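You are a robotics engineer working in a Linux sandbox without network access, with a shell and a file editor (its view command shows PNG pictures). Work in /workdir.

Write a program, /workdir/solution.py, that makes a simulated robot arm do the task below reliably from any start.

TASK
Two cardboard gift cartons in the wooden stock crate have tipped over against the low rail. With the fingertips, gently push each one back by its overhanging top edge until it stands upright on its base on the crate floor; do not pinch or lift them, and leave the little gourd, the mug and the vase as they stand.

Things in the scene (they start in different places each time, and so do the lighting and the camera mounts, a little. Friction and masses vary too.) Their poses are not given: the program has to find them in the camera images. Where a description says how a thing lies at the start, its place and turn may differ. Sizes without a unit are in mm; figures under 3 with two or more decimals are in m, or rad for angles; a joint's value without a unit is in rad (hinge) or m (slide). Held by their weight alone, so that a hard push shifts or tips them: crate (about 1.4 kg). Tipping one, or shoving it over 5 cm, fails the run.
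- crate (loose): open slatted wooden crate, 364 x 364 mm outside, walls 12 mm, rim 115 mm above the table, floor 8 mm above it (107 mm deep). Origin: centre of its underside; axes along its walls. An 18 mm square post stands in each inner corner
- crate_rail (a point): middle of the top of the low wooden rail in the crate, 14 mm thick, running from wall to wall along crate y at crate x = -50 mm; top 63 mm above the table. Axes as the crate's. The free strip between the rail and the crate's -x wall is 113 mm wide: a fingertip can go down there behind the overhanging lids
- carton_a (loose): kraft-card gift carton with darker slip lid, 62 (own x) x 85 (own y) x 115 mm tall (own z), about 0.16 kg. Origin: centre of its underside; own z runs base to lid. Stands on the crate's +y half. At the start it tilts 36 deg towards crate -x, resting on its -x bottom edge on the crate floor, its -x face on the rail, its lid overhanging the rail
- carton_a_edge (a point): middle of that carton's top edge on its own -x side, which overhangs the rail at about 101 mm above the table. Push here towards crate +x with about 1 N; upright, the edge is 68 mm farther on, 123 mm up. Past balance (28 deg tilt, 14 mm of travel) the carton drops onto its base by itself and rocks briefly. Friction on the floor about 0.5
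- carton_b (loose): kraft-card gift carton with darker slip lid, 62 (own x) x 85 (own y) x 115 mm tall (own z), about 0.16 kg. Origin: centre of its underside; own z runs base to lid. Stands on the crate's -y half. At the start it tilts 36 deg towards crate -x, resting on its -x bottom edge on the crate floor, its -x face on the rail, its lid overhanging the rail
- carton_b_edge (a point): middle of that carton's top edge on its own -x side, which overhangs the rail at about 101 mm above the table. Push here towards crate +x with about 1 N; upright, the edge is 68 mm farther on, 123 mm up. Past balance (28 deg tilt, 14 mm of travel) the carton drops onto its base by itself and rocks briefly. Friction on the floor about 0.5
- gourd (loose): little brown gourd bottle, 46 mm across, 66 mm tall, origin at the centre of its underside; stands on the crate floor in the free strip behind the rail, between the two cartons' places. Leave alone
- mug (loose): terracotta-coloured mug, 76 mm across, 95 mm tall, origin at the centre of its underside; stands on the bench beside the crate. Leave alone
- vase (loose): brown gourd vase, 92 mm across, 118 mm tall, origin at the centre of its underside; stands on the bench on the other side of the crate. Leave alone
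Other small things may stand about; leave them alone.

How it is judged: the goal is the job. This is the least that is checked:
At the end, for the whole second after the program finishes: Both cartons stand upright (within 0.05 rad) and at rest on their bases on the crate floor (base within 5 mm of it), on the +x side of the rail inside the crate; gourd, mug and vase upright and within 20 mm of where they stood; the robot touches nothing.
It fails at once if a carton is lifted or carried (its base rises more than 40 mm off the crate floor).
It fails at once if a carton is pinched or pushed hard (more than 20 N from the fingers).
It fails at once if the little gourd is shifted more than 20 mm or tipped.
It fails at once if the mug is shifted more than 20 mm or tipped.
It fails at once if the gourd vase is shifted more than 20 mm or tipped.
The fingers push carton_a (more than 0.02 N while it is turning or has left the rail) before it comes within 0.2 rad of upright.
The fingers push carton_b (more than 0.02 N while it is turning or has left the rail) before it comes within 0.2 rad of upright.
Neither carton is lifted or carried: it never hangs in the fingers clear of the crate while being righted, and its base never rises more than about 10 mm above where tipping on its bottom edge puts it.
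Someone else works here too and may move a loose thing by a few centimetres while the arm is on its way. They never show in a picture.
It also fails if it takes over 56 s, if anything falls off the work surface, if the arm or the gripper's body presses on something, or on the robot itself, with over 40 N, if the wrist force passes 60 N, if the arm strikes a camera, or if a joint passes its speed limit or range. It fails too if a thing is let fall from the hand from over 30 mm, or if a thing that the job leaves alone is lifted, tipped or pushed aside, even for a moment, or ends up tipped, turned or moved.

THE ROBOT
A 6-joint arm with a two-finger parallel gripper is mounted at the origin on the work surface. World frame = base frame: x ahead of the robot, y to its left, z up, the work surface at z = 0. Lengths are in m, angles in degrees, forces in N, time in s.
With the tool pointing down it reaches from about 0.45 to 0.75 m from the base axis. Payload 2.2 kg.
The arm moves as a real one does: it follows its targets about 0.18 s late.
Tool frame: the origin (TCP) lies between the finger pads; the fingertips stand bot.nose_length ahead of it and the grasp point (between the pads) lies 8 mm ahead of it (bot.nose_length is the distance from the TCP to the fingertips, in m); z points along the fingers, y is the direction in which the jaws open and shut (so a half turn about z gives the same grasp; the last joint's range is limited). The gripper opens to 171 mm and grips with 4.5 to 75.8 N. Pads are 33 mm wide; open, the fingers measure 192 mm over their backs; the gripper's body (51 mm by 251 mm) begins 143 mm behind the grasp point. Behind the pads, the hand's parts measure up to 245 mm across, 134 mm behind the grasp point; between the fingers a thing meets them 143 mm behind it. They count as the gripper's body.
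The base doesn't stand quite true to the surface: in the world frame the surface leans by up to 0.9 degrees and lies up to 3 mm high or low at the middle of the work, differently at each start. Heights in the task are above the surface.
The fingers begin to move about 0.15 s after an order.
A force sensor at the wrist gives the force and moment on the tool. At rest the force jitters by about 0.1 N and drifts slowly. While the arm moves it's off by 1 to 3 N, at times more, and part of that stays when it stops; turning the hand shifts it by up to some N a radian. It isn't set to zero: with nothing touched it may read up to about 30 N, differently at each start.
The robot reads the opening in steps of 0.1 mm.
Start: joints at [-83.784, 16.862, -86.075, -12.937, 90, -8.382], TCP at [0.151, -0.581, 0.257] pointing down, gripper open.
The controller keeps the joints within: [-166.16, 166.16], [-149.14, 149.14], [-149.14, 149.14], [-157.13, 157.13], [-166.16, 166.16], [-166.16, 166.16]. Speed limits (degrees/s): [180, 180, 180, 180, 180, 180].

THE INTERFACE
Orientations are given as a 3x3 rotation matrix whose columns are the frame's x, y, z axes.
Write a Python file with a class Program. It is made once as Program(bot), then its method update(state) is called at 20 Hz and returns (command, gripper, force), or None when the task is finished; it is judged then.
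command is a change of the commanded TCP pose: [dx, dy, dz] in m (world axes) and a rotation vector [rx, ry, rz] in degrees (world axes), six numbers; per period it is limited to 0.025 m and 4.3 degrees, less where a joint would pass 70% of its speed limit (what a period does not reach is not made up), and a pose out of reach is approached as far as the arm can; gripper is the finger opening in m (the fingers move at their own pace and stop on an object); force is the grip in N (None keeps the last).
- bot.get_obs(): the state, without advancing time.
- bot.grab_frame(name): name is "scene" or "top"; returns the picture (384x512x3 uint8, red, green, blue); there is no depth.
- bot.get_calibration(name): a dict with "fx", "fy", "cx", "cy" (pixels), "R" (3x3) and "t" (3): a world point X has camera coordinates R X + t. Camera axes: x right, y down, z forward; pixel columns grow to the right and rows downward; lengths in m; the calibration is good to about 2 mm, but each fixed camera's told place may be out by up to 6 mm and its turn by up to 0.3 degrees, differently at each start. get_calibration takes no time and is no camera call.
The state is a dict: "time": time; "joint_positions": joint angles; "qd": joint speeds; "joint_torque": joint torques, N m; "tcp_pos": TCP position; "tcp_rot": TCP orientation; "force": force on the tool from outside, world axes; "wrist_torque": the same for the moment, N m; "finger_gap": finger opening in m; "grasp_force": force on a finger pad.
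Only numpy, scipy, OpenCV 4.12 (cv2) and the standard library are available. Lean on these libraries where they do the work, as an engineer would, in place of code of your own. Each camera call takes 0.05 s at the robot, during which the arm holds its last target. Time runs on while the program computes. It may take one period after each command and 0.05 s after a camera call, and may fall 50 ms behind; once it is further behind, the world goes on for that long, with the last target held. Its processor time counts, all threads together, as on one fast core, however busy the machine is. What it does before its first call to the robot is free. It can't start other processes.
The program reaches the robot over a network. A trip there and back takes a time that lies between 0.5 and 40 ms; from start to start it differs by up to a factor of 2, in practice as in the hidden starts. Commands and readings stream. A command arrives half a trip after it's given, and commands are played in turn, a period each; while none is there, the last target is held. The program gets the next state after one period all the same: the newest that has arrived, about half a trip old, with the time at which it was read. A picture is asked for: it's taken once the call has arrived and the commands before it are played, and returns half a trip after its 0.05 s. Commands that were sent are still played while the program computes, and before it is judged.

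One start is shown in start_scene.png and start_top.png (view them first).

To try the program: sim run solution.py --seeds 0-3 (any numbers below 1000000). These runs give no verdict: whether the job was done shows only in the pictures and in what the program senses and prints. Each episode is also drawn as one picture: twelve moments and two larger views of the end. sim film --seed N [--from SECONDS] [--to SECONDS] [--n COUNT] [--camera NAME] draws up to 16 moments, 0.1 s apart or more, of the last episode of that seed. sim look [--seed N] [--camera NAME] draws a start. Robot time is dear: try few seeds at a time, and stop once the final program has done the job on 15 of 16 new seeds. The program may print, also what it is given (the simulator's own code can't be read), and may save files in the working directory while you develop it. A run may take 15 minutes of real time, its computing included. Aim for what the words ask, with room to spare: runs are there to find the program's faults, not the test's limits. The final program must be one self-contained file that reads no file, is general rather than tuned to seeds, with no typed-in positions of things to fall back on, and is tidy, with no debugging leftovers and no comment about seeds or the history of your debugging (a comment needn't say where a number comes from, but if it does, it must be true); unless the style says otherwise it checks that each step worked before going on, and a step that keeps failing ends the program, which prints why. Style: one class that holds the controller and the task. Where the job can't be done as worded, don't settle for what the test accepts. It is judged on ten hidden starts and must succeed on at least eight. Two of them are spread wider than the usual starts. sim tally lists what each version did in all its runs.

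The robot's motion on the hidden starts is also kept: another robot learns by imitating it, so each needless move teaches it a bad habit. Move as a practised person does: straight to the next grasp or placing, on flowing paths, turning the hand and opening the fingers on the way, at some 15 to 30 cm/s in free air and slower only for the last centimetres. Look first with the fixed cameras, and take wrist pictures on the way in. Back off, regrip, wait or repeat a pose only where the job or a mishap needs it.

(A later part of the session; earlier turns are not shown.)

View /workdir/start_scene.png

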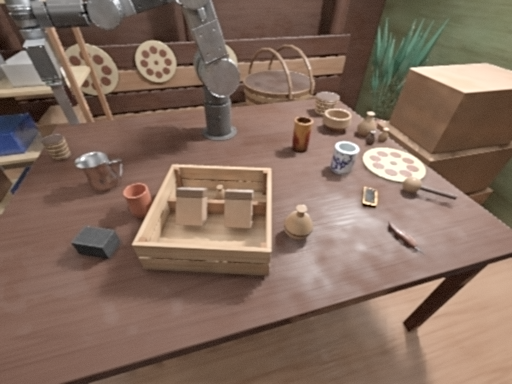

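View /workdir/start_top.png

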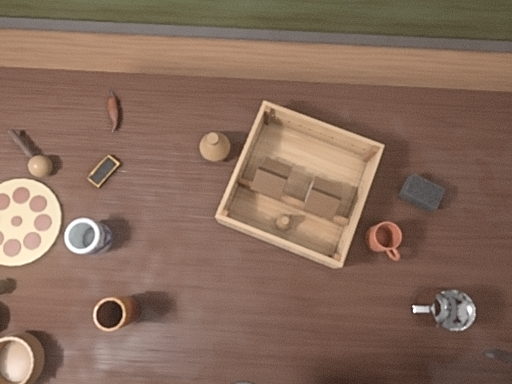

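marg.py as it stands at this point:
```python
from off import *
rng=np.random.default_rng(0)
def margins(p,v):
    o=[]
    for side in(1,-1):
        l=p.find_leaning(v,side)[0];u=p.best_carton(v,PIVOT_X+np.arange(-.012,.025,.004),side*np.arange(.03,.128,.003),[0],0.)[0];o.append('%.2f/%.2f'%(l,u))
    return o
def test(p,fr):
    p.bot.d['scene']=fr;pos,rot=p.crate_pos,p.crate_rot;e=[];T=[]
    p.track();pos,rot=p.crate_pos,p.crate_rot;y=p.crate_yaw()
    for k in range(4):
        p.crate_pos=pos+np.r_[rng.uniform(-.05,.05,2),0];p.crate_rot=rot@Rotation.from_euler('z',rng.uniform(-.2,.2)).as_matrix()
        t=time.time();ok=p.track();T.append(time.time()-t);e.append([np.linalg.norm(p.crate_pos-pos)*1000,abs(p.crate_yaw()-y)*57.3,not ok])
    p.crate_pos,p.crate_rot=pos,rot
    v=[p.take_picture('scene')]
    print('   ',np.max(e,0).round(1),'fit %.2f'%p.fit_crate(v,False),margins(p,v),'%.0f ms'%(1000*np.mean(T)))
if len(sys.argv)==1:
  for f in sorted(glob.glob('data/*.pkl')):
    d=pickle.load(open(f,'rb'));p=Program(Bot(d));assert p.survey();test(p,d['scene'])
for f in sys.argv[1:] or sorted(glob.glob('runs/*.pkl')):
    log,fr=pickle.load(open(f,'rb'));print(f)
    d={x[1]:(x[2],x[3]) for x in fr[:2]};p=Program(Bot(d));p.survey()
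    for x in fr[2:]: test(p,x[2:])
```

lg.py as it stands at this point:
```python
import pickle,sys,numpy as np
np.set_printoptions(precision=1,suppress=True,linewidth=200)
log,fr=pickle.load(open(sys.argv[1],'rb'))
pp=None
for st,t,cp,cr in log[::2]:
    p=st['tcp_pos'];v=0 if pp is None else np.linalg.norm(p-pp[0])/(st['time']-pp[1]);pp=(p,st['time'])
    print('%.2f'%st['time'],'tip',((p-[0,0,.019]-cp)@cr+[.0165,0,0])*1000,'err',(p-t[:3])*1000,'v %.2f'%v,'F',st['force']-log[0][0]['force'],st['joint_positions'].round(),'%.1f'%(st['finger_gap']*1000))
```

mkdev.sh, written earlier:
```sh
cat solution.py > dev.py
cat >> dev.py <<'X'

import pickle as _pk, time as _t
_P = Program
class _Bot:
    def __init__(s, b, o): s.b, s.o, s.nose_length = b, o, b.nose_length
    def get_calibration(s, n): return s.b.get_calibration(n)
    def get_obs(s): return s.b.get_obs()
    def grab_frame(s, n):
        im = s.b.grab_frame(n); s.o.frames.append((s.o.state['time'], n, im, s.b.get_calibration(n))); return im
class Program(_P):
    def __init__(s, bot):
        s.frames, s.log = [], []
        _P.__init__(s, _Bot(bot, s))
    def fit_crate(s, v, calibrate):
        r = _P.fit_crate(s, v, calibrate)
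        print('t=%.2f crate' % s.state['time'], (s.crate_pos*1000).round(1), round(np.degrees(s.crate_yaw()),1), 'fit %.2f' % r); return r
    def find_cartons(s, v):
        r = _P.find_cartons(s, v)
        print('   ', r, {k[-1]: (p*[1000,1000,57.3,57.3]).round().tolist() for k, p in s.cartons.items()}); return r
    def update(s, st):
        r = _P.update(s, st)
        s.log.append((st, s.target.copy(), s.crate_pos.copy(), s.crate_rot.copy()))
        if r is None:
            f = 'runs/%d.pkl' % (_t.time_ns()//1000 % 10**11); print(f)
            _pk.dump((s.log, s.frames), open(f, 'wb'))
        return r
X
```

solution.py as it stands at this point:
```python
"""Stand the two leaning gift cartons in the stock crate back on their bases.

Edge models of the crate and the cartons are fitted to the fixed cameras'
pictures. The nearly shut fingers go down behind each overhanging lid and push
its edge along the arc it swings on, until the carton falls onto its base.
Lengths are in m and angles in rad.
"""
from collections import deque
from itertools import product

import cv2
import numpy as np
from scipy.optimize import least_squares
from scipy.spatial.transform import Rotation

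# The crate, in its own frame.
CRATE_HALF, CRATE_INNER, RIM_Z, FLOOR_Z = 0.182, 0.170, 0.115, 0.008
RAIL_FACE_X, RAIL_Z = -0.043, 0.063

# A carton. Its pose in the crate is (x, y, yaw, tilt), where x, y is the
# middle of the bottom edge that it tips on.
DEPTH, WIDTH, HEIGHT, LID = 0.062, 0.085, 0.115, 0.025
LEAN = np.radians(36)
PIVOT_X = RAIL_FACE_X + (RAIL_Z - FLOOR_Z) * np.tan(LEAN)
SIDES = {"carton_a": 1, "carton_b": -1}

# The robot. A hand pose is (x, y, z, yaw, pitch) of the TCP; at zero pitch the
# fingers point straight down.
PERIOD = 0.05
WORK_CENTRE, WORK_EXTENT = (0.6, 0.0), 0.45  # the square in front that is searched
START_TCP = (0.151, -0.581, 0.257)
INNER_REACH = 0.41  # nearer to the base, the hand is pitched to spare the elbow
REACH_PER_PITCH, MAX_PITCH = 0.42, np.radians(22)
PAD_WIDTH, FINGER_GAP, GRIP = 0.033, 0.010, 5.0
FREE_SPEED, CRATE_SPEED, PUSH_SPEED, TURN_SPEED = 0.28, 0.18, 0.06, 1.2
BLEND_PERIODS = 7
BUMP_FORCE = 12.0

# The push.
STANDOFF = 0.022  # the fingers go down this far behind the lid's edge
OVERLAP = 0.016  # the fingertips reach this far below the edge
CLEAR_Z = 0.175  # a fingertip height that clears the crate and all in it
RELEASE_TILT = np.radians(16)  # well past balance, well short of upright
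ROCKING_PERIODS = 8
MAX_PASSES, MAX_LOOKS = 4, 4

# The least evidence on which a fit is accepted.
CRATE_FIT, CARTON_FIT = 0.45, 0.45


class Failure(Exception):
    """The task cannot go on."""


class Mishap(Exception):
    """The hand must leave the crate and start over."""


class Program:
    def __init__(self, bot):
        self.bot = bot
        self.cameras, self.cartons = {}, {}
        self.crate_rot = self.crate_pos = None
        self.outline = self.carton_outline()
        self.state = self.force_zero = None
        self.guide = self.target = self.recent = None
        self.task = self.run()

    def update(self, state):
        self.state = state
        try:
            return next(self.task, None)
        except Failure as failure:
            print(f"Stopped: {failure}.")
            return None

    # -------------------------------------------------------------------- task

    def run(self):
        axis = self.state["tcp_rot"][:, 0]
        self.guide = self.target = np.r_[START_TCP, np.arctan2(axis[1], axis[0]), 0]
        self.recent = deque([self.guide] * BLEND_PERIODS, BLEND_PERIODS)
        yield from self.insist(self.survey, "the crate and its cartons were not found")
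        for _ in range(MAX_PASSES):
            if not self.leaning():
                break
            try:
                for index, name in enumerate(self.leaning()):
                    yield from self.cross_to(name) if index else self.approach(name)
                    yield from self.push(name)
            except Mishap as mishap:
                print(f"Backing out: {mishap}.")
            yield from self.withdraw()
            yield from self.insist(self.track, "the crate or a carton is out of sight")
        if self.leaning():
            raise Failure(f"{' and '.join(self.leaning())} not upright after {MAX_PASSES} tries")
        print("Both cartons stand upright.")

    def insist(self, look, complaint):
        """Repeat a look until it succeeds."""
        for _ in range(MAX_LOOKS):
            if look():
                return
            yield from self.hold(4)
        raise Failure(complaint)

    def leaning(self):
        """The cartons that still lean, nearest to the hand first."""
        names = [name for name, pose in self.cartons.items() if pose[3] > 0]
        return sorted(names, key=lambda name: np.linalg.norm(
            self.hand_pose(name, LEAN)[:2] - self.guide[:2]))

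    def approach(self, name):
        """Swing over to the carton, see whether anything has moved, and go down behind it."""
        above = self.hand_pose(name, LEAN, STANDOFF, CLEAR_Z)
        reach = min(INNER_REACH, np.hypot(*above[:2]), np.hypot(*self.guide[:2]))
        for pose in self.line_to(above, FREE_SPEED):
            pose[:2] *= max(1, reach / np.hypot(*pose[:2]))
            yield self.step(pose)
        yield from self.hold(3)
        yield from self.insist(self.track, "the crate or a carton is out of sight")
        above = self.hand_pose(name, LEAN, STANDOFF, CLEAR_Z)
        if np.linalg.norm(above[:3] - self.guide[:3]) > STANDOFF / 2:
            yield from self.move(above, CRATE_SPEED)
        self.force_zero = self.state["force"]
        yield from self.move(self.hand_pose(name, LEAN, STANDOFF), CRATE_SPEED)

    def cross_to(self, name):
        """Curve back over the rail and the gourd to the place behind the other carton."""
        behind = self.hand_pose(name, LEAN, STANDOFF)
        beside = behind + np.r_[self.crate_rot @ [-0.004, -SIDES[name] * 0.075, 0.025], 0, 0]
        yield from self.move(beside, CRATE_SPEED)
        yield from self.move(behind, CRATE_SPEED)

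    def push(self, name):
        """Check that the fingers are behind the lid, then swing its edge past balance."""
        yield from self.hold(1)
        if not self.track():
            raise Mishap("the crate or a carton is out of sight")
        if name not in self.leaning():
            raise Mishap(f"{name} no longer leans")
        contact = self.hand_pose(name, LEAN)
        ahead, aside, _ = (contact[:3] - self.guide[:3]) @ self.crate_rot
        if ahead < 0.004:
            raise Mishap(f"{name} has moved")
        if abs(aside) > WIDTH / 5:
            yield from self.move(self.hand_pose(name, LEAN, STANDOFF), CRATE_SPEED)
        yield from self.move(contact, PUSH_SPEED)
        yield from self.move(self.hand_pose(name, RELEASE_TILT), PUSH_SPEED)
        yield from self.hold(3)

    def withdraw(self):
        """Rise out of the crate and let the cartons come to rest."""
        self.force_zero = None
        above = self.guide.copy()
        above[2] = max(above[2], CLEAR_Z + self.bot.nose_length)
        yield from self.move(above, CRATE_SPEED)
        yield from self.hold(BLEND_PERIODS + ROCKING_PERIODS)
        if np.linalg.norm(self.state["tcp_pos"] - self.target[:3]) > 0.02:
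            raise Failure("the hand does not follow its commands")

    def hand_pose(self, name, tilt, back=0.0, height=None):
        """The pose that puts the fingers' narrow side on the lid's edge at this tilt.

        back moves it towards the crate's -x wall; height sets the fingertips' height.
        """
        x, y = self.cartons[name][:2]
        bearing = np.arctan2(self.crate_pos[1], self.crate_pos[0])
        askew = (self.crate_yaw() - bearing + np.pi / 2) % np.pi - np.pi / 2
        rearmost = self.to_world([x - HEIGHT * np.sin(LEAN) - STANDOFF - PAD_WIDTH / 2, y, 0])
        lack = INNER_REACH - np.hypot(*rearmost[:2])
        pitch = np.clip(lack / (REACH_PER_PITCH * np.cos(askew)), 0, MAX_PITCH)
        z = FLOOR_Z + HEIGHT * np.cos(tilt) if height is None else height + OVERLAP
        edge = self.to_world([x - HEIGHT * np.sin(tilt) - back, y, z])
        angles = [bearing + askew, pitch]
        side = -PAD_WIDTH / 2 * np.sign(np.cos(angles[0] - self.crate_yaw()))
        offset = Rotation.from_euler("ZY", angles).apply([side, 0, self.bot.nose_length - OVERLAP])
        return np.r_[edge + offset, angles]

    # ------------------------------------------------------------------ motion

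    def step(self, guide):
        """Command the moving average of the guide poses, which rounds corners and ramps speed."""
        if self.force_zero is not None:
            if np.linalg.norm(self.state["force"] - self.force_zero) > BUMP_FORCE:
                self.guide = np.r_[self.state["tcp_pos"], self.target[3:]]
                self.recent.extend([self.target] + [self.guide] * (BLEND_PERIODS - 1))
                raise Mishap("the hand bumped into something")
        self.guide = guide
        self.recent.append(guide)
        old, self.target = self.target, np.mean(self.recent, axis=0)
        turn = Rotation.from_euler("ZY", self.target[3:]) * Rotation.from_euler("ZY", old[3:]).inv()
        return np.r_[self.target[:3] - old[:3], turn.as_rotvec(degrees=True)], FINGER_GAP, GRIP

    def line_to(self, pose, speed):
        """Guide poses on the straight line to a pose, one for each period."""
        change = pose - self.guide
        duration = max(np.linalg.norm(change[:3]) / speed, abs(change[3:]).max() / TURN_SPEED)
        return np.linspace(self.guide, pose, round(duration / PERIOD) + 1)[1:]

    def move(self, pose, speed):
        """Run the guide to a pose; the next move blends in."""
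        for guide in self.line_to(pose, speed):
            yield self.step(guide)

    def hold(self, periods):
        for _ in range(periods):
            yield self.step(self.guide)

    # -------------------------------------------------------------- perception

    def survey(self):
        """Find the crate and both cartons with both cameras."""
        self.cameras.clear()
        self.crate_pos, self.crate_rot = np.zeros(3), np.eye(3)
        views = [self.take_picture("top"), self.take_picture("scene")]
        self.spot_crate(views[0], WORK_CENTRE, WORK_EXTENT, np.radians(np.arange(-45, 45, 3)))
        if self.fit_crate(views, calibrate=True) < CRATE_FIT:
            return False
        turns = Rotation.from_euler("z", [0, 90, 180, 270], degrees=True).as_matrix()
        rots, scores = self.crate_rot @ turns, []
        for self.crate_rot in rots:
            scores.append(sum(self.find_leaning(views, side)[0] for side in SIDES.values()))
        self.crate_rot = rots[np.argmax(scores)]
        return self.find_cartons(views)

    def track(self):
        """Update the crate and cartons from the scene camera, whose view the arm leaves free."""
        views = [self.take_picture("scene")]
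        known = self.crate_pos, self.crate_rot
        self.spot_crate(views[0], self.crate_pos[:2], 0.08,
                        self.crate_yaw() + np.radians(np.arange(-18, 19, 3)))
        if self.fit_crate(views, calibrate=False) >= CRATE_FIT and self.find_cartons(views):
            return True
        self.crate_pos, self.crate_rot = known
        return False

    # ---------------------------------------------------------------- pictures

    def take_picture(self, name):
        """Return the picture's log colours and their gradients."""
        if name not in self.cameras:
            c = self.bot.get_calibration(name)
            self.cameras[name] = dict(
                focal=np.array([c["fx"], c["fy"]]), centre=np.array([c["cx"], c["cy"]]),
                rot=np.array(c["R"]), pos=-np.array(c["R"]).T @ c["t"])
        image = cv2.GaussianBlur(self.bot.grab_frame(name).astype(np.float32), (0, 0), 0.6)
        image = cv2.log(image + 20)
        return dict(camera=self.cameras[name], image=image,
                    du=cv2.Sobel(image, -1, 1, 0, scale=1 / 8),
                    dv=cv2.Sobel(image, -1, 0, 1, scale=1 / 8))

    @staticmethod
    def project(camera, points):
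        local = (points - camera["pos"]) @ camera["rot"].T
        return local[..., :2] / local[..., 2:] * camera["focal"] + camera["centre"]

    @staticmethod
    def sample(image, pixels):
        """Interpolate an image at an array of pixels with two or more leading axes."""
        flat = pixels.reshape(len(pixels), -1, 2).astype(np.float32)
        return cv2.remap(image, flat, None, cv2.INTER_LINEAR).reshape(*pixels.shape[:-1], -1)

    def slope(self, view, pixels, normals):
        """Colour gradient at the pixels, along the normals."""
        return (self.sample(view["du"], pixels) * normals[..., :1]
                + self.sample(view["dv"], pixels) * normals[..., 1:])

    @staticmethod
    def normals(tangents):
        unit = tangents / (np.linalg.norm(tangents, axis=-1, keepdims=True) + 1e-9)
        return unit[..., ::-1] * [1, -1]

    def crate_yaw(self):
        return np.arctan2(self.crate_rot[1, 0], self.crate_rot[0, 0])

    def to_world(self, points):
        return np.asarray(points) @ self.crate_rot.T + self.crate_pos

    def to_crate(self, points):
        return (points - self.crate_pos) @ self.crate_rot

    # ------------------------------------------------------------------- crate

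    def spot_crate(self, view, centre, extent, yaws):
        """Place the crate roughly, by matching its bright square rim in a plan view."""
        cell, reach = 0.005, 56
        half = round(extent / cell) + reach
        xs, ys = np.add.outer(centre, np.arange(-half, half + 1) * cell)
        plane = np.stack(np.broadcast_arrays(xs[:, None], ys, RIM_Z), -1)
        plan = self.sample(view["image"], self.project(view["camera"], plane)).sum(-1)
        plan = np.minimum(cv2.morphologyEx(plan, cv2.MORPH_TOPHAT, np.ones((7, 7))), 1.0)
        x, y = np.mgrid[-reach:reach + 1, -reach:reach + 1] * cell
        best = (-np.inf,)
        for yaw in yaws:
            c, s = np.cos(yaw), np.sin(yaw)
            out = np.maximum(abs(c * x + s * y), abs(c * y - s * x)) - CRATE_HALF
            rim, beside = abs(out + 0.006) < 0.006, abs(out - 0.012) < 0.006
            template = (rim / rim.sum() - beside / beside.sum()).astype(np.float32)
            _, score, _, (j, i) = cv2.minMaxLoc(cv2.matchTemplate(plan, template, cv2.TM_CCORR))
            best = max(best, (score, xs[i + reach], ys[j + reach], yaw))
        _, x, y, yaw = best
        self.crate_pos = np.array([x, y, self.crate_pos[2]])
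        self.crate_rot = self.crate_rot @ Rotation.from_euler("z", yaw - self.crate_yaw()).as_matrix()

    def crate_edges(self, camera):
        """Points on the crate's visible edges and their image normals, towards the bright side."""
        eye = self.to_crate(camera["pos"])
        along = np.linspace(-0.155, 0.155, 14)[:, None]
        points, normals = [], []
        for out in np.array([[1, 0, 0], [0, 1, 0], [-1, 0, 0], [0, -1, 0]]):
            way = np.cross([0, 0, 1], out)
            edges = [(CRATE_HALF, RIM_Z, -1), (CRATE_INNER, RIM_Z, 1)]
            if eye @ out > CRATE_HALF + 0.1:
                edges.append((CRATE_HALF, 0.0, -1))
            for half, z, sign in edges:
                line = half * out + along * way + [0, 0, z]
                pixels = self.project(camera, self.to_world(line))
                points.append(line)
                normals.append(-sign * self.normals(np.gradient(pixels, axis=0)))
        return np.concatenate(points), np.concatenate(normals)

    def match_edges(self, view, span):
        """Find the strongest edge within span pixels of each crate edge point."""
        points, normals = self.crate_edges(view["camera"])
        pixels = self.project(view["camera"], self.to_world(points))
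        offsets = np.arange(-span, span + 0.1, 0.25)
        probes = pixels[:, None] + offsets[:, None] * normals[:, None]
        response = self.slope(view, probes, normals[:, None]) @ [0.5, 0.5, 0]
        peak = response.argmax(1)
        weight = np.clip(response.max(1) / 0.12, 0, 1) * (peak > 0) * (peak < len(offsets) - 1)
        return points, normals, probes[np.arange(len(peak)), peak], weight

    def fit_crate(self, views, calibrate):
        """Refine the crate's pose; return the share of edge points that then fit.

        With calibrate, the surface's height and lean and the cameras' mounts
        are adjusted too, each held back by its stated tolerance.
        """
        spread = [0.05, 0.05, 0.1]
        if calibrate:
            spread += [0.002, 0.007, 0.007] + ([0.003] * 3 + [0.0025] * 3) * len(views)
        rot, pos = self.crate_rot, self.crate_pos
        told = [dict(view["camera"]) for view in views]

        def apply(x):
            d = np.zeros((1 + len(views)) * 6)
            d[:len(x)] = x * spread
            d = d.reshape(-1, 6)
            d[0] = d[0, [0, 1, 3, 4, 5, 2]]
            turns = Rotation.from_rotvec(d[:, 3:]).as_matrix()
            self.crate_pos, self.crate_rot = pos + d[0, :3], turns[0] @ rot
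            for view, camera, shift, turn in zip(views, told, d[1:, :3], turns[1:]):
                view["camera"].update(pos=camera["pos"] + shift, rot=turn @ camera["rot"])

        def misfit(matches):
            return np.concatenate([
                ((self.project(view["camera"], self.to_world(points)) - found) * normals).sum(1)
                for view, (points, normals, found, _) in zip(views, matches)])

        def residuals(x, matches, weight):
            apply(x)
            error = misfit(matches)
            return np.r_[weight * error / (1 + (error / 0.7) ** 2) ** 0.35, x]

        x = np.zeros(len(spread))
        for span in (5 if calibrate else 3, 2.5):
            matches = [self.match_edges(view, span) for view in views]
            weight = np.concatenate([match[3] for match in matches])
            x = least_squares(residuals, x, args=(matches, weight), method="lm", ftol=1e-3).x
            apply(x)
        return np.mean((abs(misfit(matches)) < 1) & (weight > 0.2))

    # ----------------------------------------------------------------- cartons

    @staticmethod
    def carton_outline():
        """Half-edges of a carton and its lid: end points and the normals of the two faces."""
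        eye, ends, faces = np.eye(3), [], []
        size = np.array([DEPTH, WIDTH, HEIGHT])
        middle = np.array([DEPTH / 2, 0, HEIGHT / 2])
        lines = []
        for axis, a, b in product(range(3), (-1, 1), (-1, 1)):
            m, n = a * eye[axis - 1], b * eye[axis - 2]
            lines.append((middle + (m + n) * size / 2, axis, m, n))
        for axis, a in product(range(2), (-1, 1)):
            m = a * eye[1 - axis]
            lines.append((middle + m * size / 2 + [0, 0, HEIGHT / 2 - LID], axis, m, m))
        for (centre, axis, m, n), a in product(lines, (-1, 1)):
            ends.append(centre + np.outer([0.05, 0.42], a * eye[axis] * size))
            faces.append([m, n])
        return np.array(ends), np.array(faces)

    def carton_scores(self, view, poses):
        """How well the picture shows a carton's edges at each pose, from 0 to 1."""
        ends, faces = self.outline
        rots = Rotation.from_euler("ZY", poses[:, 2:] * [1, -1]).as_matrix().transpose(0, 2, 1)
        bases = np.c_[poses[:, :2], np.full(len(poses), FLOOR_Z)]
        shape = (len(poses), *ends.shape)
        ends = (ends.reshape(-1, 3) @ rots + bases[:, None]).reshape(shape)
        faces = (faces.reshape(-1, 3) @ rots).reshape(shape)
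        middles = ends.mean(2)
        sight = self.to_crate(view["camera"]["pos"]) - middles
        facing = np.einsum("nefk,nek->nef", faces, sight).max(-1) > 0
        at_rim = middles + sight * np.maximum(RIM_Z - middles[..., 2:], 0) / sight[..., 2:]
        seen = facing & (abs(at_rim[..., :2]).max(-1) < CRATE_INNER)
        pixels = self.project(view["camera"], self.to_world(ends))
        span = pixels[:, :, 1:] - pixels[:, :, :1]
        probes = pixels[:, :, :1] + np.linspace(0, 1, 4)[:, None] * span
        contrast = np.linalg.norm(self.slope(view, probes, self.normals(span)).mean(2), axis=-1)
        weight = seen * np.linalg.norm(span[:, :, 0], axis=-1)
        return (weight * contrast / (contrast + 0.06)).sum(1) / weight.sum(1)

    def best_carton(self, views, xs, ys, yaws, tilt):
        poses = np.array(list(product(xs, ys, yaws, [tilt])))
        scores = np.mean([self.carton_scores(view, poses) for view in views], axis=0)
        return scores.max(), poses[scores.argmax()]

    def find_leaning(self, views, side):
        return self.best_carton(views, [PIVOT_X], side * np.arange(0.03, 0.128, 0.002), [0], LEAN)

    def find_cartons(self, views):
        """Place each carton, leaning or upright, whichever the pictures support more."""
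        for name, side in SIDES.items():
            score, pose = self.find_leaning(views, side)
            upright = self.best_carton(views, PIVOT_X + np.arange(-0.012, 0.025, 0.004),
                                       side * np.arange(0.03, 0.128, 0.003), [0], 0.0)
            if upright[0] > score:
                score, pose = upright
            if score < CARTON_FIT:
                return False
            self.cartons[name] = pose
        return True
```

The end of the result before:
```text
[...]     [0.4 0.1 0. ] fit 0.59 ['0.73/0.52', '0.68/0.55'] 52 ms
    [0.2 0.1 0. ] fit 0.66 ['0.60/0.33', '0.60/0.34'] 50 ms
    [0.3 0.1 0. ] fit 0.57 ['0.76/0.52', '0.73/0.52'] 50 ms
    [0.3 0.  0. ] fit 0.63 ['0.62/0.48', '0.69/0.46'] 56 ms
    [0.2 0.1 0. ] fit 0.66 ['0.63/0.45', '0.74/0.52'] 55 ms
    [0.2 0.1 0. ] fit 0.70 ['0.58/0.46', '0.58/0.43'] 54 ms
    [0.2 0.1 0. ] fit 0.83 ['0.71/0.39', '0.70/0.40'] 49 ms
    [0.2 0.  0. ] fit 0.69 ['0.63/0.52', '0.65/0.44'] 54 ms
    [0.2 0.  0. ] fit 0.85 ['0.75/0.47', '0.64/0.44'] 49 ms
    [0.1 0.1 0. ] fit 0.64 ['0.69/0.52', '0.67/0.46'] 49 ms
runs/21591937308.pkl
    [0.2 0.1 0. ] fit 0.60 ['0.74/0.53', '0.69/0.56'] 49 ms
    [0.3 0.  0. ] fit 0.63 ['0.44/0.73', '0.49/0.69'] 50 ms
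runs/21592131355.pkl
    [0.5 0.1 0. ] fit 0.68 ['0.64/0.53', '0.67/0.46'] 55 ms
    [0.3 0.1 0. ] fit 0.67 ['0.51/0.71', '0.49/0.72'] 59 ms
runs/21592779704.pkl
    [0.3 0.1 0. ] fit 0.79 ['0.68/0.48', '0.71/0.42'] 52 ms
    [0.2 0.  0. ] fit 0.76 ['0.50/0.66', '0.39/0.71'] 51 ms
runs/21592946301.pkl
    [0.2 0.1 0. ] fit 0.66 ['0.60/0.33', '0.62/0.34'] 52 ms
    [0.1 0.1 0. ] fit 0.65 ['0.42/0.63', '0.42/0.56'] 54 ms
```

```bash
cd /workdir; sed -i 's/CRATE_FIT, CARTON_FIT = 0.45, 0.45/CRATE_FIT, CARTON_FIT = 0.45, 0.48/' solution.py; sed -i "s/^import pickle as _pk.*/&\nnp.set_printoptions(suppress=True)/; s/; print(f)/; print(f, 'min j3', min(l[0]['joint_positions'][2] for l in s.log).round(1), 'pitch', np.degrees(max(l[1][4] for l in s.log)).round(1))/" mkdev.sh; sh mkdev.sh; mv runs runs0; mkdir runs; sim run dev.py --seeds 2,4,5,6,7,8 || sim run dev.py --seeds 4-9
```

```text
seed 2: ran (8.84 s, 0.13 s of it while the program computed)
  peaks (forces smoothed over 0.04 s; joint_speed as a share of its limit): {'wrist_N': 2.14, 'joint_speed': 0.27}
  printed:
    t=0.00 crate [ 483.9 -134.2    1.1] -28.1 fit 0.77
        True {'a': [-3.0, 92.0, 0.0, 36.0], 'b': [-3.0, -78.0, 0.0, 36.0]}
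    t=2.11 crate [ 484.1 -134.4    1.1] -28.0 fit 0.69
        True {'a': [-3.0, 92.0, 0.0, 36.0], 'b': [-3.0, -76.0, 0.0, 36.0]}
    t=2.73 crate [ 483.4 -134.     1.1] -28.0 fit 0.68
        True {'a': [-3.0, 92.0, 0.0, 36.0], 'b': [-3.0, -82.0, 0.0, 36.0]}
    t=5.09 crate [ 483.4 -134.     1.1] -28.1 fit 0.71
        True {'a': [-3.0, 92.0, 0.0, 36.0], 'b': [1.0, -75.0, 0.0, 0.0]}
    t=7.47 crate [ 483.3 -133.8    1.1] -28.0 fit 0.67
        True {'a': [1.0, 99.0, 0.0, 0.0], 'b': [1.0, -78.0, 0.0, 0.0]}
    Both cartons stand upright.
    runs/21756447188.pkl min j3 -141.0 pitch 4.0
seed 4: ran (9.37 s, 0.24 s of it while the program computed)
  peaks (forces smoothed over 0.04 s; joint_speed as a share of its limit): {'wrist_N': 2.2, 'joint_speed': 0.24}
  printed:
    t=0.00 crate [586.3 -64.8   1.4] -29.0 fit 0.77
        True {'a': [-3.0, 82.0, 0.0, 36.0], 'b': [-3.0, -84.0, 0.0, 36.0]}
    t=2.53 crate [586.8 -65.3   1.4] -28.9 fit 0.63
        True {'a': [-3.0, 86.0, 0.0, 36.0], 'b': [-3.0, -80.0, 0.0, 36.0]}
    t=3.17 crate [587.  -65.2   1.4] -28.9 fit 0.60
        True {'a': [-3.0, 86.0, 0.0, 36.0], 'b': [-3.0, -80.0, 0.0, 36.0]}
    t=5.55 crate [586.3 -64.8   1.4] -29.1 fit 0.67
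        True {'a': [-3.0, 84.0, 0.0, 36.0], 'b': [-3.0, -84.0, 0.0, 0.0]}
    t=7.93 crate [586.  -64.6   1.4] -28.9 fit 0.67
        True {'a': [-3.0, 84.0, 0.0, 0.0], 'b': [-3.0, -81.0, 0.0, 0.0]}
    Both cartons stand upright.
    runs/21756932970.pkl min j3 -131.0 pitch 0.0
seed 5: ran (9.57 s, 0.37 s of it while the program computed)
  peaks (forces smoothed over 0.04 s; joint_speed as a share of its limit): {'wrist_N': 2.21, 'joint_speed': 0.27}
  printed:
    t=0.00 crate [544.7  16.6   1.1] -14.9 fit 0.70
        True {'a': [-3.0, 84.0, 0.0, 36.0], 'b': [-3.0, -68.0, 0.0, 36.0]}
    t=2.70 crate [545.2  16.    1.1] -14.4 fit 0.61
        True {'a': [-3.0, 82.0, 0.0, 36.0], 'b': [-3.0, -66.0, 0.0, 36.0]}
    t=3.38 crate [545.5  16.    1.1] -14.4 fit 0.60
        True {'a': [-3.0, 82.0, 0.0, 36.0], 'b': [-3.0, -66.0, 0.0, 36.0]}
    t=5.70 crate [545.9  15.5   1.1] -14.2 fit 0.63
        True {'a': [-3.0, 82.0, 0.0, 36.0], 'b': [1.0, -63.0, 0.0, 0.0]}
    t=8.12 crate [545.5  15.4   1.1] -14.1 fit 0.63
        True {'a': [1.0, 84.0, 0.0, 0.0], 'b': [1.0, -66.0, 0.0, 0.0]}
    Both cartons stand upright.
    runs/21756735268.pkl min j3 -138.2 pitch 0.0
seed 6: ran (9.26 s, 0.35 s of it while the program computed)
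  peaks (forces smoothed over 0.04 s; joint_speed as a share of its limit): {'wrist_N': 2.23, 'joint_speed': 0.27}
  printed:
    t=0.00 crate [511.9 -48.7   1.9] -8.4 fit 0.74
        True {'a': [-3.0, 88.0, 0.0, 36.0], 'b': [-3.0, -96.0, 0.0, 36.0]}
    t=2.27 crate [511.9 -48.9   1.9] -8.4 fit 0.67
        True {'a': [-3.0, 90.0, 0.0, 36.0], 'b': [-3.0, -100.0, 0.0, 36.0]}
    t=2.94 crate [511.9 -48.6   1.9] -8.6 fit 0.67
        True {'a': [-3.0, 90.0, 0.0, 36.0], 'b': [-3.0, -96.0, 0.0, 36.0]}
    t=5.42 crate [511.8 -48.7   1.9] -8.3 fit 0.72
        True {'a': [-3.0, 90.0, 0.0, 36.0], 'b': [-3.0, -99.0, 0.0, 0.0]}
    t=7.83 crate [512.4 -48.8   1.9] -8.3 fit 0.67
        True {'a': [-11.0, 93.0, 0.0, 0.0], 'b': [-7.0, -102.0, 0.0, 0.0]}
    Both cartons stand upright.
    runs/21756932660.pkl min j3 -140.6 pitch 0.0
seed 7: ran (9.84 s, 0.17 s of it while the program computed)
  peaks (forces smoothed over 0.04 s; joint_speed as a share of its limit): {'wrist_N': 2.17, 'joint_speed': 0.22}
  printed:
    t=0.00 crate [631.5  83.1   2.2] -18.8 fit 0.76
        True {'a': [-3.0, 98.0, 0.0, 36.0], 'b': [-3.0, -82.0, 0.0, 36.0]}
    t=2.96 crate [631.5  83.2   2.2] -18.8 fit 0.75
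        True {'a': [-3.0, 100.0, 0.0, 36.0], 'b': [-3.0, -86.0, 0.0, 36.0]}
    t=3.58 crate [631.3  83.3   2.2] -18.9 fit 0.73
        True {'a': [-3.0, 100.0, 0.0, 36.0], 'b': [-3.0, -86.0, 0.0, 36.0]}
    t=6.02 crate [631.4  83.5   2.2] -18.8 fit 0.78
        True {'a': [-3.0, 102.0, 0.0, 36.0], 'b': [1.0, -84.0, 0.0, 0.0]}
    t=8.40 crate [631.4  83.2   2.2] -18.8 fit 0.79
        True {'a': [-7.0, 96.0, 0.0, 0.0], 'b': [-3.0, -87.0, 0.0, 0.0]}
    Both cartons stand upright.
    runs/21774163488.pkl min j3 -126.7 pitch 0.0
seed 8: ran (9.54 s, 0.11 s of it while the program computed)
  peaks (forces smoothed over 0.04 s; joint_speed as a share of its limit): {'wrist_N': 2.24, 'joint_speed': 0.2}
  printed:
    t=0.00 crate [614.3  84.    0.7] 19.7 fit 0.78
        True {'a': [-3.0, 86.0, 0.0, 36.0], 'b': [-3.0, -86.0, 0.0, 36.0]}
    t=2.81 crate [614.9  83.9   0.7] 19.8 fit 0.79
        True {'a': [-3.0, 82.0, 0.0, 36.0], 'b': [-3.0, -84.0, 0.0, 36.0]}
    t=3.43 crate [614.9  84.    0.7] 19.8 fit 0.76
        True {'a': [-3.0, 82.0, 0.0, 36.0], 'b': [-3.0, -84.0, 0.0, 36.0]}
    t=5.77 crate [615.1  84.2   0.7] 19.7 fit 0.78
        True {'a': [-3.0, 82.0, 0.0, 36.0], 'b': [-3.0, -84.0, 0.0, 0.0]}
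    t=8.15 crate [614.8  84.1   0.7] 19.8 fit 0.76
        True {'a': [-3.0, 81.0, 0.0, 0.0], 'b': [-3.0, -87.0, 0.0, 0.0]}
    Both cartons stand upright.
    runs/21773459101.pkl min j3 -123.2 pitch 0.0
seed 2 drawn, picture: /workdir/pics/film_23_2.png
seed 4 drawn, picture: /workdir/pics/film_23_4.png
seed 5 drawn, picture: /workdir/pics/film_23_5.png
seed 6 drawn, picture: /workdir/pics/film_23_6.png
seed 7 drawn, picture: /workdir/pics/film_23_7.png
seed 8 drawn, picture: /workdir/pics/film_23_8.png
6 run
```

```bash
cd /workdir; sim tally; cat > cmp.py <<'E'
import pickle,glob,cv2,numpy as np,sys
rows=[]
for f in sorted(glob.glob(sys.argv[1]+'/*.pkl')):
    log,fr=pickle.load(open(f,'rb'));c=fr[1][3];q=c['R']@(log[0][2]+[0,0,.07])+c['t'];u=(q[:2]/q[2]*c['fx']+[c['cx'],c['cy']]).astype(int)
    cr=lambda im:cv2.resize(im[u[1]-70:u[1]+70,u[0]-105:u[0]+105],None,fx=1.6,fy=1.6,interpolation=cv2.INTER_CUBIC)
    a,b=fr[1][2],fr[-1][2]
    r=np.hstack([cr(a),cr(b),cr(cv2.convertScaleAbs(cv2.absdiff(a,b),alpha=3))]);cv2.putText(r,f[-10:-4],(3,14),0,.5,(255,255,255));rows.append(r)
if len(rows)%2: rows.append(rows[0]*0)
cv2.imwrite('m.png',np.vstack([np.hstack(rows[i:i+2]) for i in range(0,len(rows),2)])[:,:,::-1])
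E
mkdir -p all; cp runs0/* runs/* all/; python3 cmp.py all; python3 marg.py runs/*; python3 lg.py runs/21756447188.pkl | sed -n '16,64p'
```

View /workdir/m.png

```text
version 1, grab.py: 4 runs, on seeds 0-3; peak wrist force 0 N, highest fall 0 mm, largest shift of a thing to be left alone 0 mm
version 2, grab.py: 8 runs, on seeds 4-11; peak wrist force 0 N, highest fall 0 mm, largest shift of a thing to be left alone 0 mm
version 3, mv.py: 1 runs, on seeds 0; peak wrist force 4 N, highest fall 0 mm, largest shift of a thing to be left alone 0 mm
version 4, dev.py: 4 runs, on seeds 0-3; peak wrist force 2 N, highest fall 1 mm, largest shift of a thing to be left alone 0 mm
version 5, dev.py: 6 runs, on seeds 2,4-8; peak wrist force 2 N, highest fall 1 mm, largest shift of a thing to be left alone 0 mm
The program as it stands hasn't run.
runs/21756447188.pkl
    [0.6 0.1 0. ] fit 0.64 ['0.65/0.53', '0.66/0.46'] 61 ms
    [0.5 0.1 0. ] fit 0.71 ['0.65/0.53', '0.65/0.46'] 59 ms
    [0.3 0.1 0. ] fit 0.70 ['0.67/0.57', '0.47/0.72'] 60 ms
    [0.4 0.1 0. ] fit 0.65 ['0.51/0.71', '0.49/0.72'] 59 ms
runs/21756735268.pkl
    [0.3 0.1 0. ] fit 0.62 ['0.76/0.53', '0.74/0.53'] 58 ms
    [0.4 0.1 0. ] fit 0.63 ['0.76/0.53', '0.75/0.53'] 56 ms
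    [0.2 0.  0. ] fit 0.62 ['0.78/0.53', '0.49/0.67'] 59 ms
    [0.1 0.  0. ] fit 0.63 ['0.51/0.64', '0.44/0.66'] 57 ms
runs/21756932660.pkl
    [0.3 0.1 0. ] fit 0.71 ['0.64/0.45', '0.74/0.52'] 57 ms
    [0.2 0.1 0. ] fit 0.67 ['0.61/0.43', '0.72/0.51'] 59 ms
    [0.2 0.1 0. ] fit 0.69 ['0.62/0.44', '0.53/0.74'] 56 ms
    [0.3 0.1 0. ] fit 0.62 ['0.43/0.67', '0.48/0.76'] 58 ms
runs/21756932970.pkl
    [42.  10.5  1. ] fit 0.62 ['0.64/0.47', '0.69/0.46'] 41 ms
    [14.   1.3  0. ] fit 0.63 ['0.64/0.47', '0.67/0.45'] 58 ms
    [0.3 0.1 0. ] fit 0.67 ['0.63/0.49', '0.47/0.67'] 57 ms
    [42.3  1.4  1. ] fit 0.67 ['0.51/0.70', '0.48/0.73'] 51 ms
runs/21773459101.pkl
    [0.2 0.  0. ] fit 0.78 ['0.72/0.41', '0.70/0.41'] 52 ms
    [0.2 0.1 0. ] fit 0.76 ['0.72/0.40', '0.70/0.42'] 57 ms
    [0.1 0.1 0. ] fit 0.76 ['0.71/0.42', '0.46/0.65'] 53 ms
    [0.2 0.  0. ] fit 0.76 ['0.42/0.66', '0.44/0.64'] 55 ms
runs/21774163488.pkl
    [0.1 0.  0. ] fit 0.75 ['0.60/0.47', '0.59/0.43'] 53 ms
    [0.1 0.1 0. ] fit 0.75 ['0.60/0.46', '0.57/0.44'] 55 ms
    [0.2 0.1 0. ] fit 0.79 ['0.57/0.46', '0.37/0.58'] 57 ms
    [0.2 0.  0. ] fit 0.79 ['0.36/0.60', '0.45/0.67'] 56 ms
1.76 tip [ -84.8 -225.1  196.4] err [-27.4 -57.8   8.4] v 0.28 F [ 1.3 -1.9 -0.4] [ -57.  -15. -125.  -18.   89.  -14.] 11.5
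1.86 tip [ -86.3 -197.5  192.6] err [-27.4 -57.9   8.5] v 0.28 F [ 0.1 -0.4 -0.9] [ -53.  -16. -127.  -18.   89.  -13.] 10.1
1.96 tip [ -87.9 -169.8  188.8] err [-26.8 -56.1   8.2] v 0.28 F [-1.3  0.1  0.7] [ -50.  -17. -128.  -18.   89.  -12.] 10.0
2.06 tip [ -89.8 -142.2  184.7] err [-23.  -47.    6.6] v 0.28 F [ 1.1 -1.1 -1.5] [ -46.  -18. -129.  -18.   89.  -11.] 10.0
2.23 tip [ -92.8 -103.1  179.4] err [-11.2 -20.6   6.7] v 0.24 F [ 1.1  4.2 -1.3] [ -40.  -18. -130.  -18.   89.   -9.] 10.0
2.33 tip [-93.1 -91.6 178.1] err [ -7.1 -12.3  14.7] v 0.12 F [ 0.3  1.  -0.2] [ -38.  -18. -130.  -18.   89.   -9.] 10.0
2.42 tip [-92.3 -83.3 174.7] err [-2.7 -5.7 25.6] v 0.09 F [0.  2.2 1.7] [ -37.  -17. -131.  -20.   89.   -8.] 10.0
2.52 tip [-92.3 -79.3 166.3] err [-1.  -2.5 35.2] v 0.09 F [-0.   0.2  1.4] [ -37.  -16. -132.  -22.   89.   -8.] 10.0
2.62 tip [-92.1 -77.8 153.8] err [-0.3 -1.6 40.7] v 0.13 F [-0.1  0.2  1.1] [ -36.  -15. -133.  -25.   89.   -8.] 10.0
2.73 tip [-91.3 -77.1 137.4] err [-0.5 -0.9 38.4] v 0.16 F [ 1.   1.8 -1. ] [ -36.  -13. -136.  -29.   89.   -8.] 10.0
2.89 tip [-94.  -76.4 110.3] err [-4.2  2.7 20.4] v 0.16 F [-2.1  1.7 -2.6] [ -36.   -9. -139.  -36.   89.   -8.] 10.0
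2.99 tip [-91.4 -76.5 102.6] err [-4.9  4.2 16.5] v 0.08 F [ 0.7 -0.2  1.1] [ -36.   -7. -140.  -39.   89.   -8.] 10.0
3.09 tip [-90.2 -76.7  93.7] err [-8.2  7.5  7.6] v 0.09 F [ 0.1  1.2 -0.5] [ -36.   -5. -141.  -42.   89.   -8.] 10.0
3.19 tip [-87.9 -77.1  87.7] err [-10.9  10.1   1.1] v 0.06 F [-0.5  0.6 -0.3] [ -36.   -3. -141.  -43.   89.   -8.] 10.0
3.29 tip [-82.6 -78.3  86.4] err [-11.5  10.   -1.6] v 0.06 F [ 0.1  0.  -0.9] [ -36.   -2. -140.  -44.   89.   -8.] 10.0
3.39 tip [-75.4 -79.8  87.5] err [-10.7   8.3  -2.6] v 0.07 F [-0.2  0.3  0.6] [ -36.   -1. -139.  -44.   89.   -8.] 10.0
3.49 tip [-69.1 -80.9  88.9] err [-10.5   7.   -3.9] v 0.07 F [-0.4  0.5  0.2] [ -36.    0. -138.  -44.   89.   -8.] 10.0
3.59 tip [-63.9 -81.6  90.3] err [-11.1   6.6  -5.2] v 0.05 F [-0.2  0.6  0.4] [ -36.    1. -136.  -43.   89.   -8.] 10.0
3.69 tip [-58.2 -81.9  92.7] err [-11.2   6.2  -5.5] v 0.06 F [-0.3  0.   0.6] [ -36.    1. -135.  -43.   89.   -8.] 10.0
3.79 tip [-52.7 -82.   95.3] err [-10.8   6.   -5.4] v 0.06 F [-0.5  0.8  0.2] [ -36.    2. -134.  -42.   89.   -8.] 10.0
3.89 tip [-47.3 -81.9  97.9] err [-9.2  5.2 -4.6] v 0.06 F [-0.1  1.1  0.4] [ -36.    3. -132.  -41.   89.   -8.] 10.0
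3.99 tip [-42.2 -81.9 100.3] err [-6.1 -0.2 -3.3] v 0.06 F [ 0.7  1.1 -0.1] [ -36.    3. -131.  -40.   89.   -8.] 10.0
4.09 tip [-38.5 -81.6 102.2] err [ -2.4 -10.4  -2.2] v 0.04 F [ 0.7 -0.5 -0.1] [ -36.    3. -130.  -40.   89.   -8.] 10.0
4.19 tip [-37.8 -78.8 103.2] err [  0.5 -22.4  -2.1] v 0.03 F [0.  0.1 0.4] [ -35.    3. -130.  -40.   89.   -7.] 10.0
4.29 tip [-40.9 -72.3 104. ] err [  2.1 -33.2  -2.3] v 0.07 F [ 0.9  0.  -0.3] [ -35.    3. -131.  -40.   90.   -7.] 10.0
4.39 tip [-47.3 -61.5 105. ] err [  2.8 -38.5  -2.3] v 0.13 F [-1.5 -0.8 -0.4] [ -33.    1. -132.  -40.   90.   -5.] 10.0
4.49 tip [-55.7 -47.6 106.3] err [  3.2 -40.2  -2.1] v 0.16 F [-1.6  1.4  1.2] [ -32.   -0. -134.  -41.   90.   -4.] 10.0
4.59 tip [-64.9 -32.8 107.5] err [  2.6 -40.6  -1.4] v 0.17 F [0.4 0.4 0.3] [ -30.   -2. -136.  -42.   90.   -2.] 10.0
4.69 tip [-74.2 -17.7 108.6] err [ -0.8 -39.5   1.1] v 0.18 F [-0.1 -0.1  1.7] [ -28.   -4. -138.  -43.   90.    0.] 10.0
4.79 tip [-82.7  -2.4 109.3] err [ -6.2 -37.6   5.1] v 0.18 F [ 0.6  1.8 -0.1] [ -25.   -5. -140.  -44.   90.    3.] 10.0
4.89 tip [-89.   13.2 108.8] err [-12.3 -35.4   9.6] v 0.17 F [-0.2 -0.5  0.6] [ -23.   -5. -141.  -45.   90.    5.] 10.0
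4.99 tip [-92.5  29.3 106.9] err [-16.4 -34.   13.3] v 0.17 F [-1.3 -0.2 -1.6] [ -21.   -5. -141.  -46.   90.    7.] 10.0
5.09 tip [-94.5  45.2 102.1] err [-17.7 -29.8  12.9] v 0.17 F [ 0.  -0.1 -2. ] [ -18.   -3. -141.  -48.   90.   10.] 10.0
5.27 tip [-95.1  68.7  93.1] err [-13.4 -14.8   6.8] v 0.14 F [ 0.3  0.7 -0.3] [ -15.    1. -140.  -50.   90.   13.] 10.0
5.37 tip [-93.4  77.4  90.9] err [-13.3  -9.1   5.8] v 0.09 F [-0.4  1.3 -0.6] [ -14.    2. -139.  -51.   90.   14.] 10.0
5.47 tip [-90.7  85.2  88.3] err [-12.5  -0.8   3.3] v 0.09 F [-0.2  0.9 -0.1] [ -13.    4. -138.  -52.   90.   15.] 10.0
5.57 tip [-87.3  89.6  86.1] err [-12.8   4.3   0.6] v 0.06 F [-0.8  1.8 -0. ] [ -13.    5. -137.  -52.   90.   16.] 10.0
5.67 tip [-81.8  91.3  85.7] err [-12.5   6.   -1.2] v 0.06 F [ 0.1  0.  -1.1] [ -12.    6. -136.  -52.   90.   16.] 10.0
5.77 tip [-75.5  92.2  86.5] err [-11.4   6.5  -2.4] v 0.06 F [ 0.3 -0.2  1. ] [ -13.    7. -135.  -52.   90.   16.] 10.0
5.87 tip [-69.9  92.3  87.3] err [-11.4   6.6  -4.4] v 0.06 F [-0.4 -0.8 -0.2] [ -13.    7. -134.  -51.   90.   15.] 10.0
5.97 tip [-64.3  92.3  89. ] err [-11.3   6.6  -5.4] v 0.06 F [-1.2  1.1  0.2] [ -13.    8. -133.  -51.   90.   15.] 10.0
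6.07 tip [-58.6  92.3  91.5] err [-11.1   6.5  -5.5] v 0.06 F [-1.   0.7  0.8] [ -13.    8. -132.  -50.   90.   15.] 10.0
6.17 tip [-53.   92.3  94.1] err [-10.8   6.3  -5.4] v 0.06 F [-0.1  0.6  0.4] [ -13.    9. -130.  -49.   90.   15.] 10.0
6.27 tip [-47.6  92.3  96.7] err [-9.1  5.4 -4.6] v 0.06 F [ 0.1 -0.8  0.1] [ -14.    9. -129.  -48.   90.   15.] 10.0
6.37 tip [-42.4  92.3  99.2] err [-6.3  3.8 -6.9] v 0.06 F [0.  1.7 0.1] [ -14.    9. -128.  -47.   90.   14.] 10.0
6.47 tip [-38.8  92.2 101.1] err [ -3.5   2.2 -14. ] v 0.04 F [0.5 1.  0.1] [ -14.    9. -127.  -47.   90.   14.] 10.0
6.57 tip [-37.3  91.9 104. ] err [ -2.3   1.2 -24.9] v 0.03 F [ 0.8  0.4 -1.4] [ -14.    9. -126.  -45.   90.   14.] 10.0
6.67 tip [-36.5  92.  111.6] err [ -1.6   0.9 -34.9] v 0.08 F [-0.7 -0.3 -1.8] [ -14.    8. -126.  -43.   90.   14.] 10.0
6.77 tip [-36.1  92.1 123.9] err [ -1.2   0.7 -36.5] v 0.12 F [ 1.7  1.3 -1.1] [ -14.    6. -124.  -40.   90.   14.] 10.0
```

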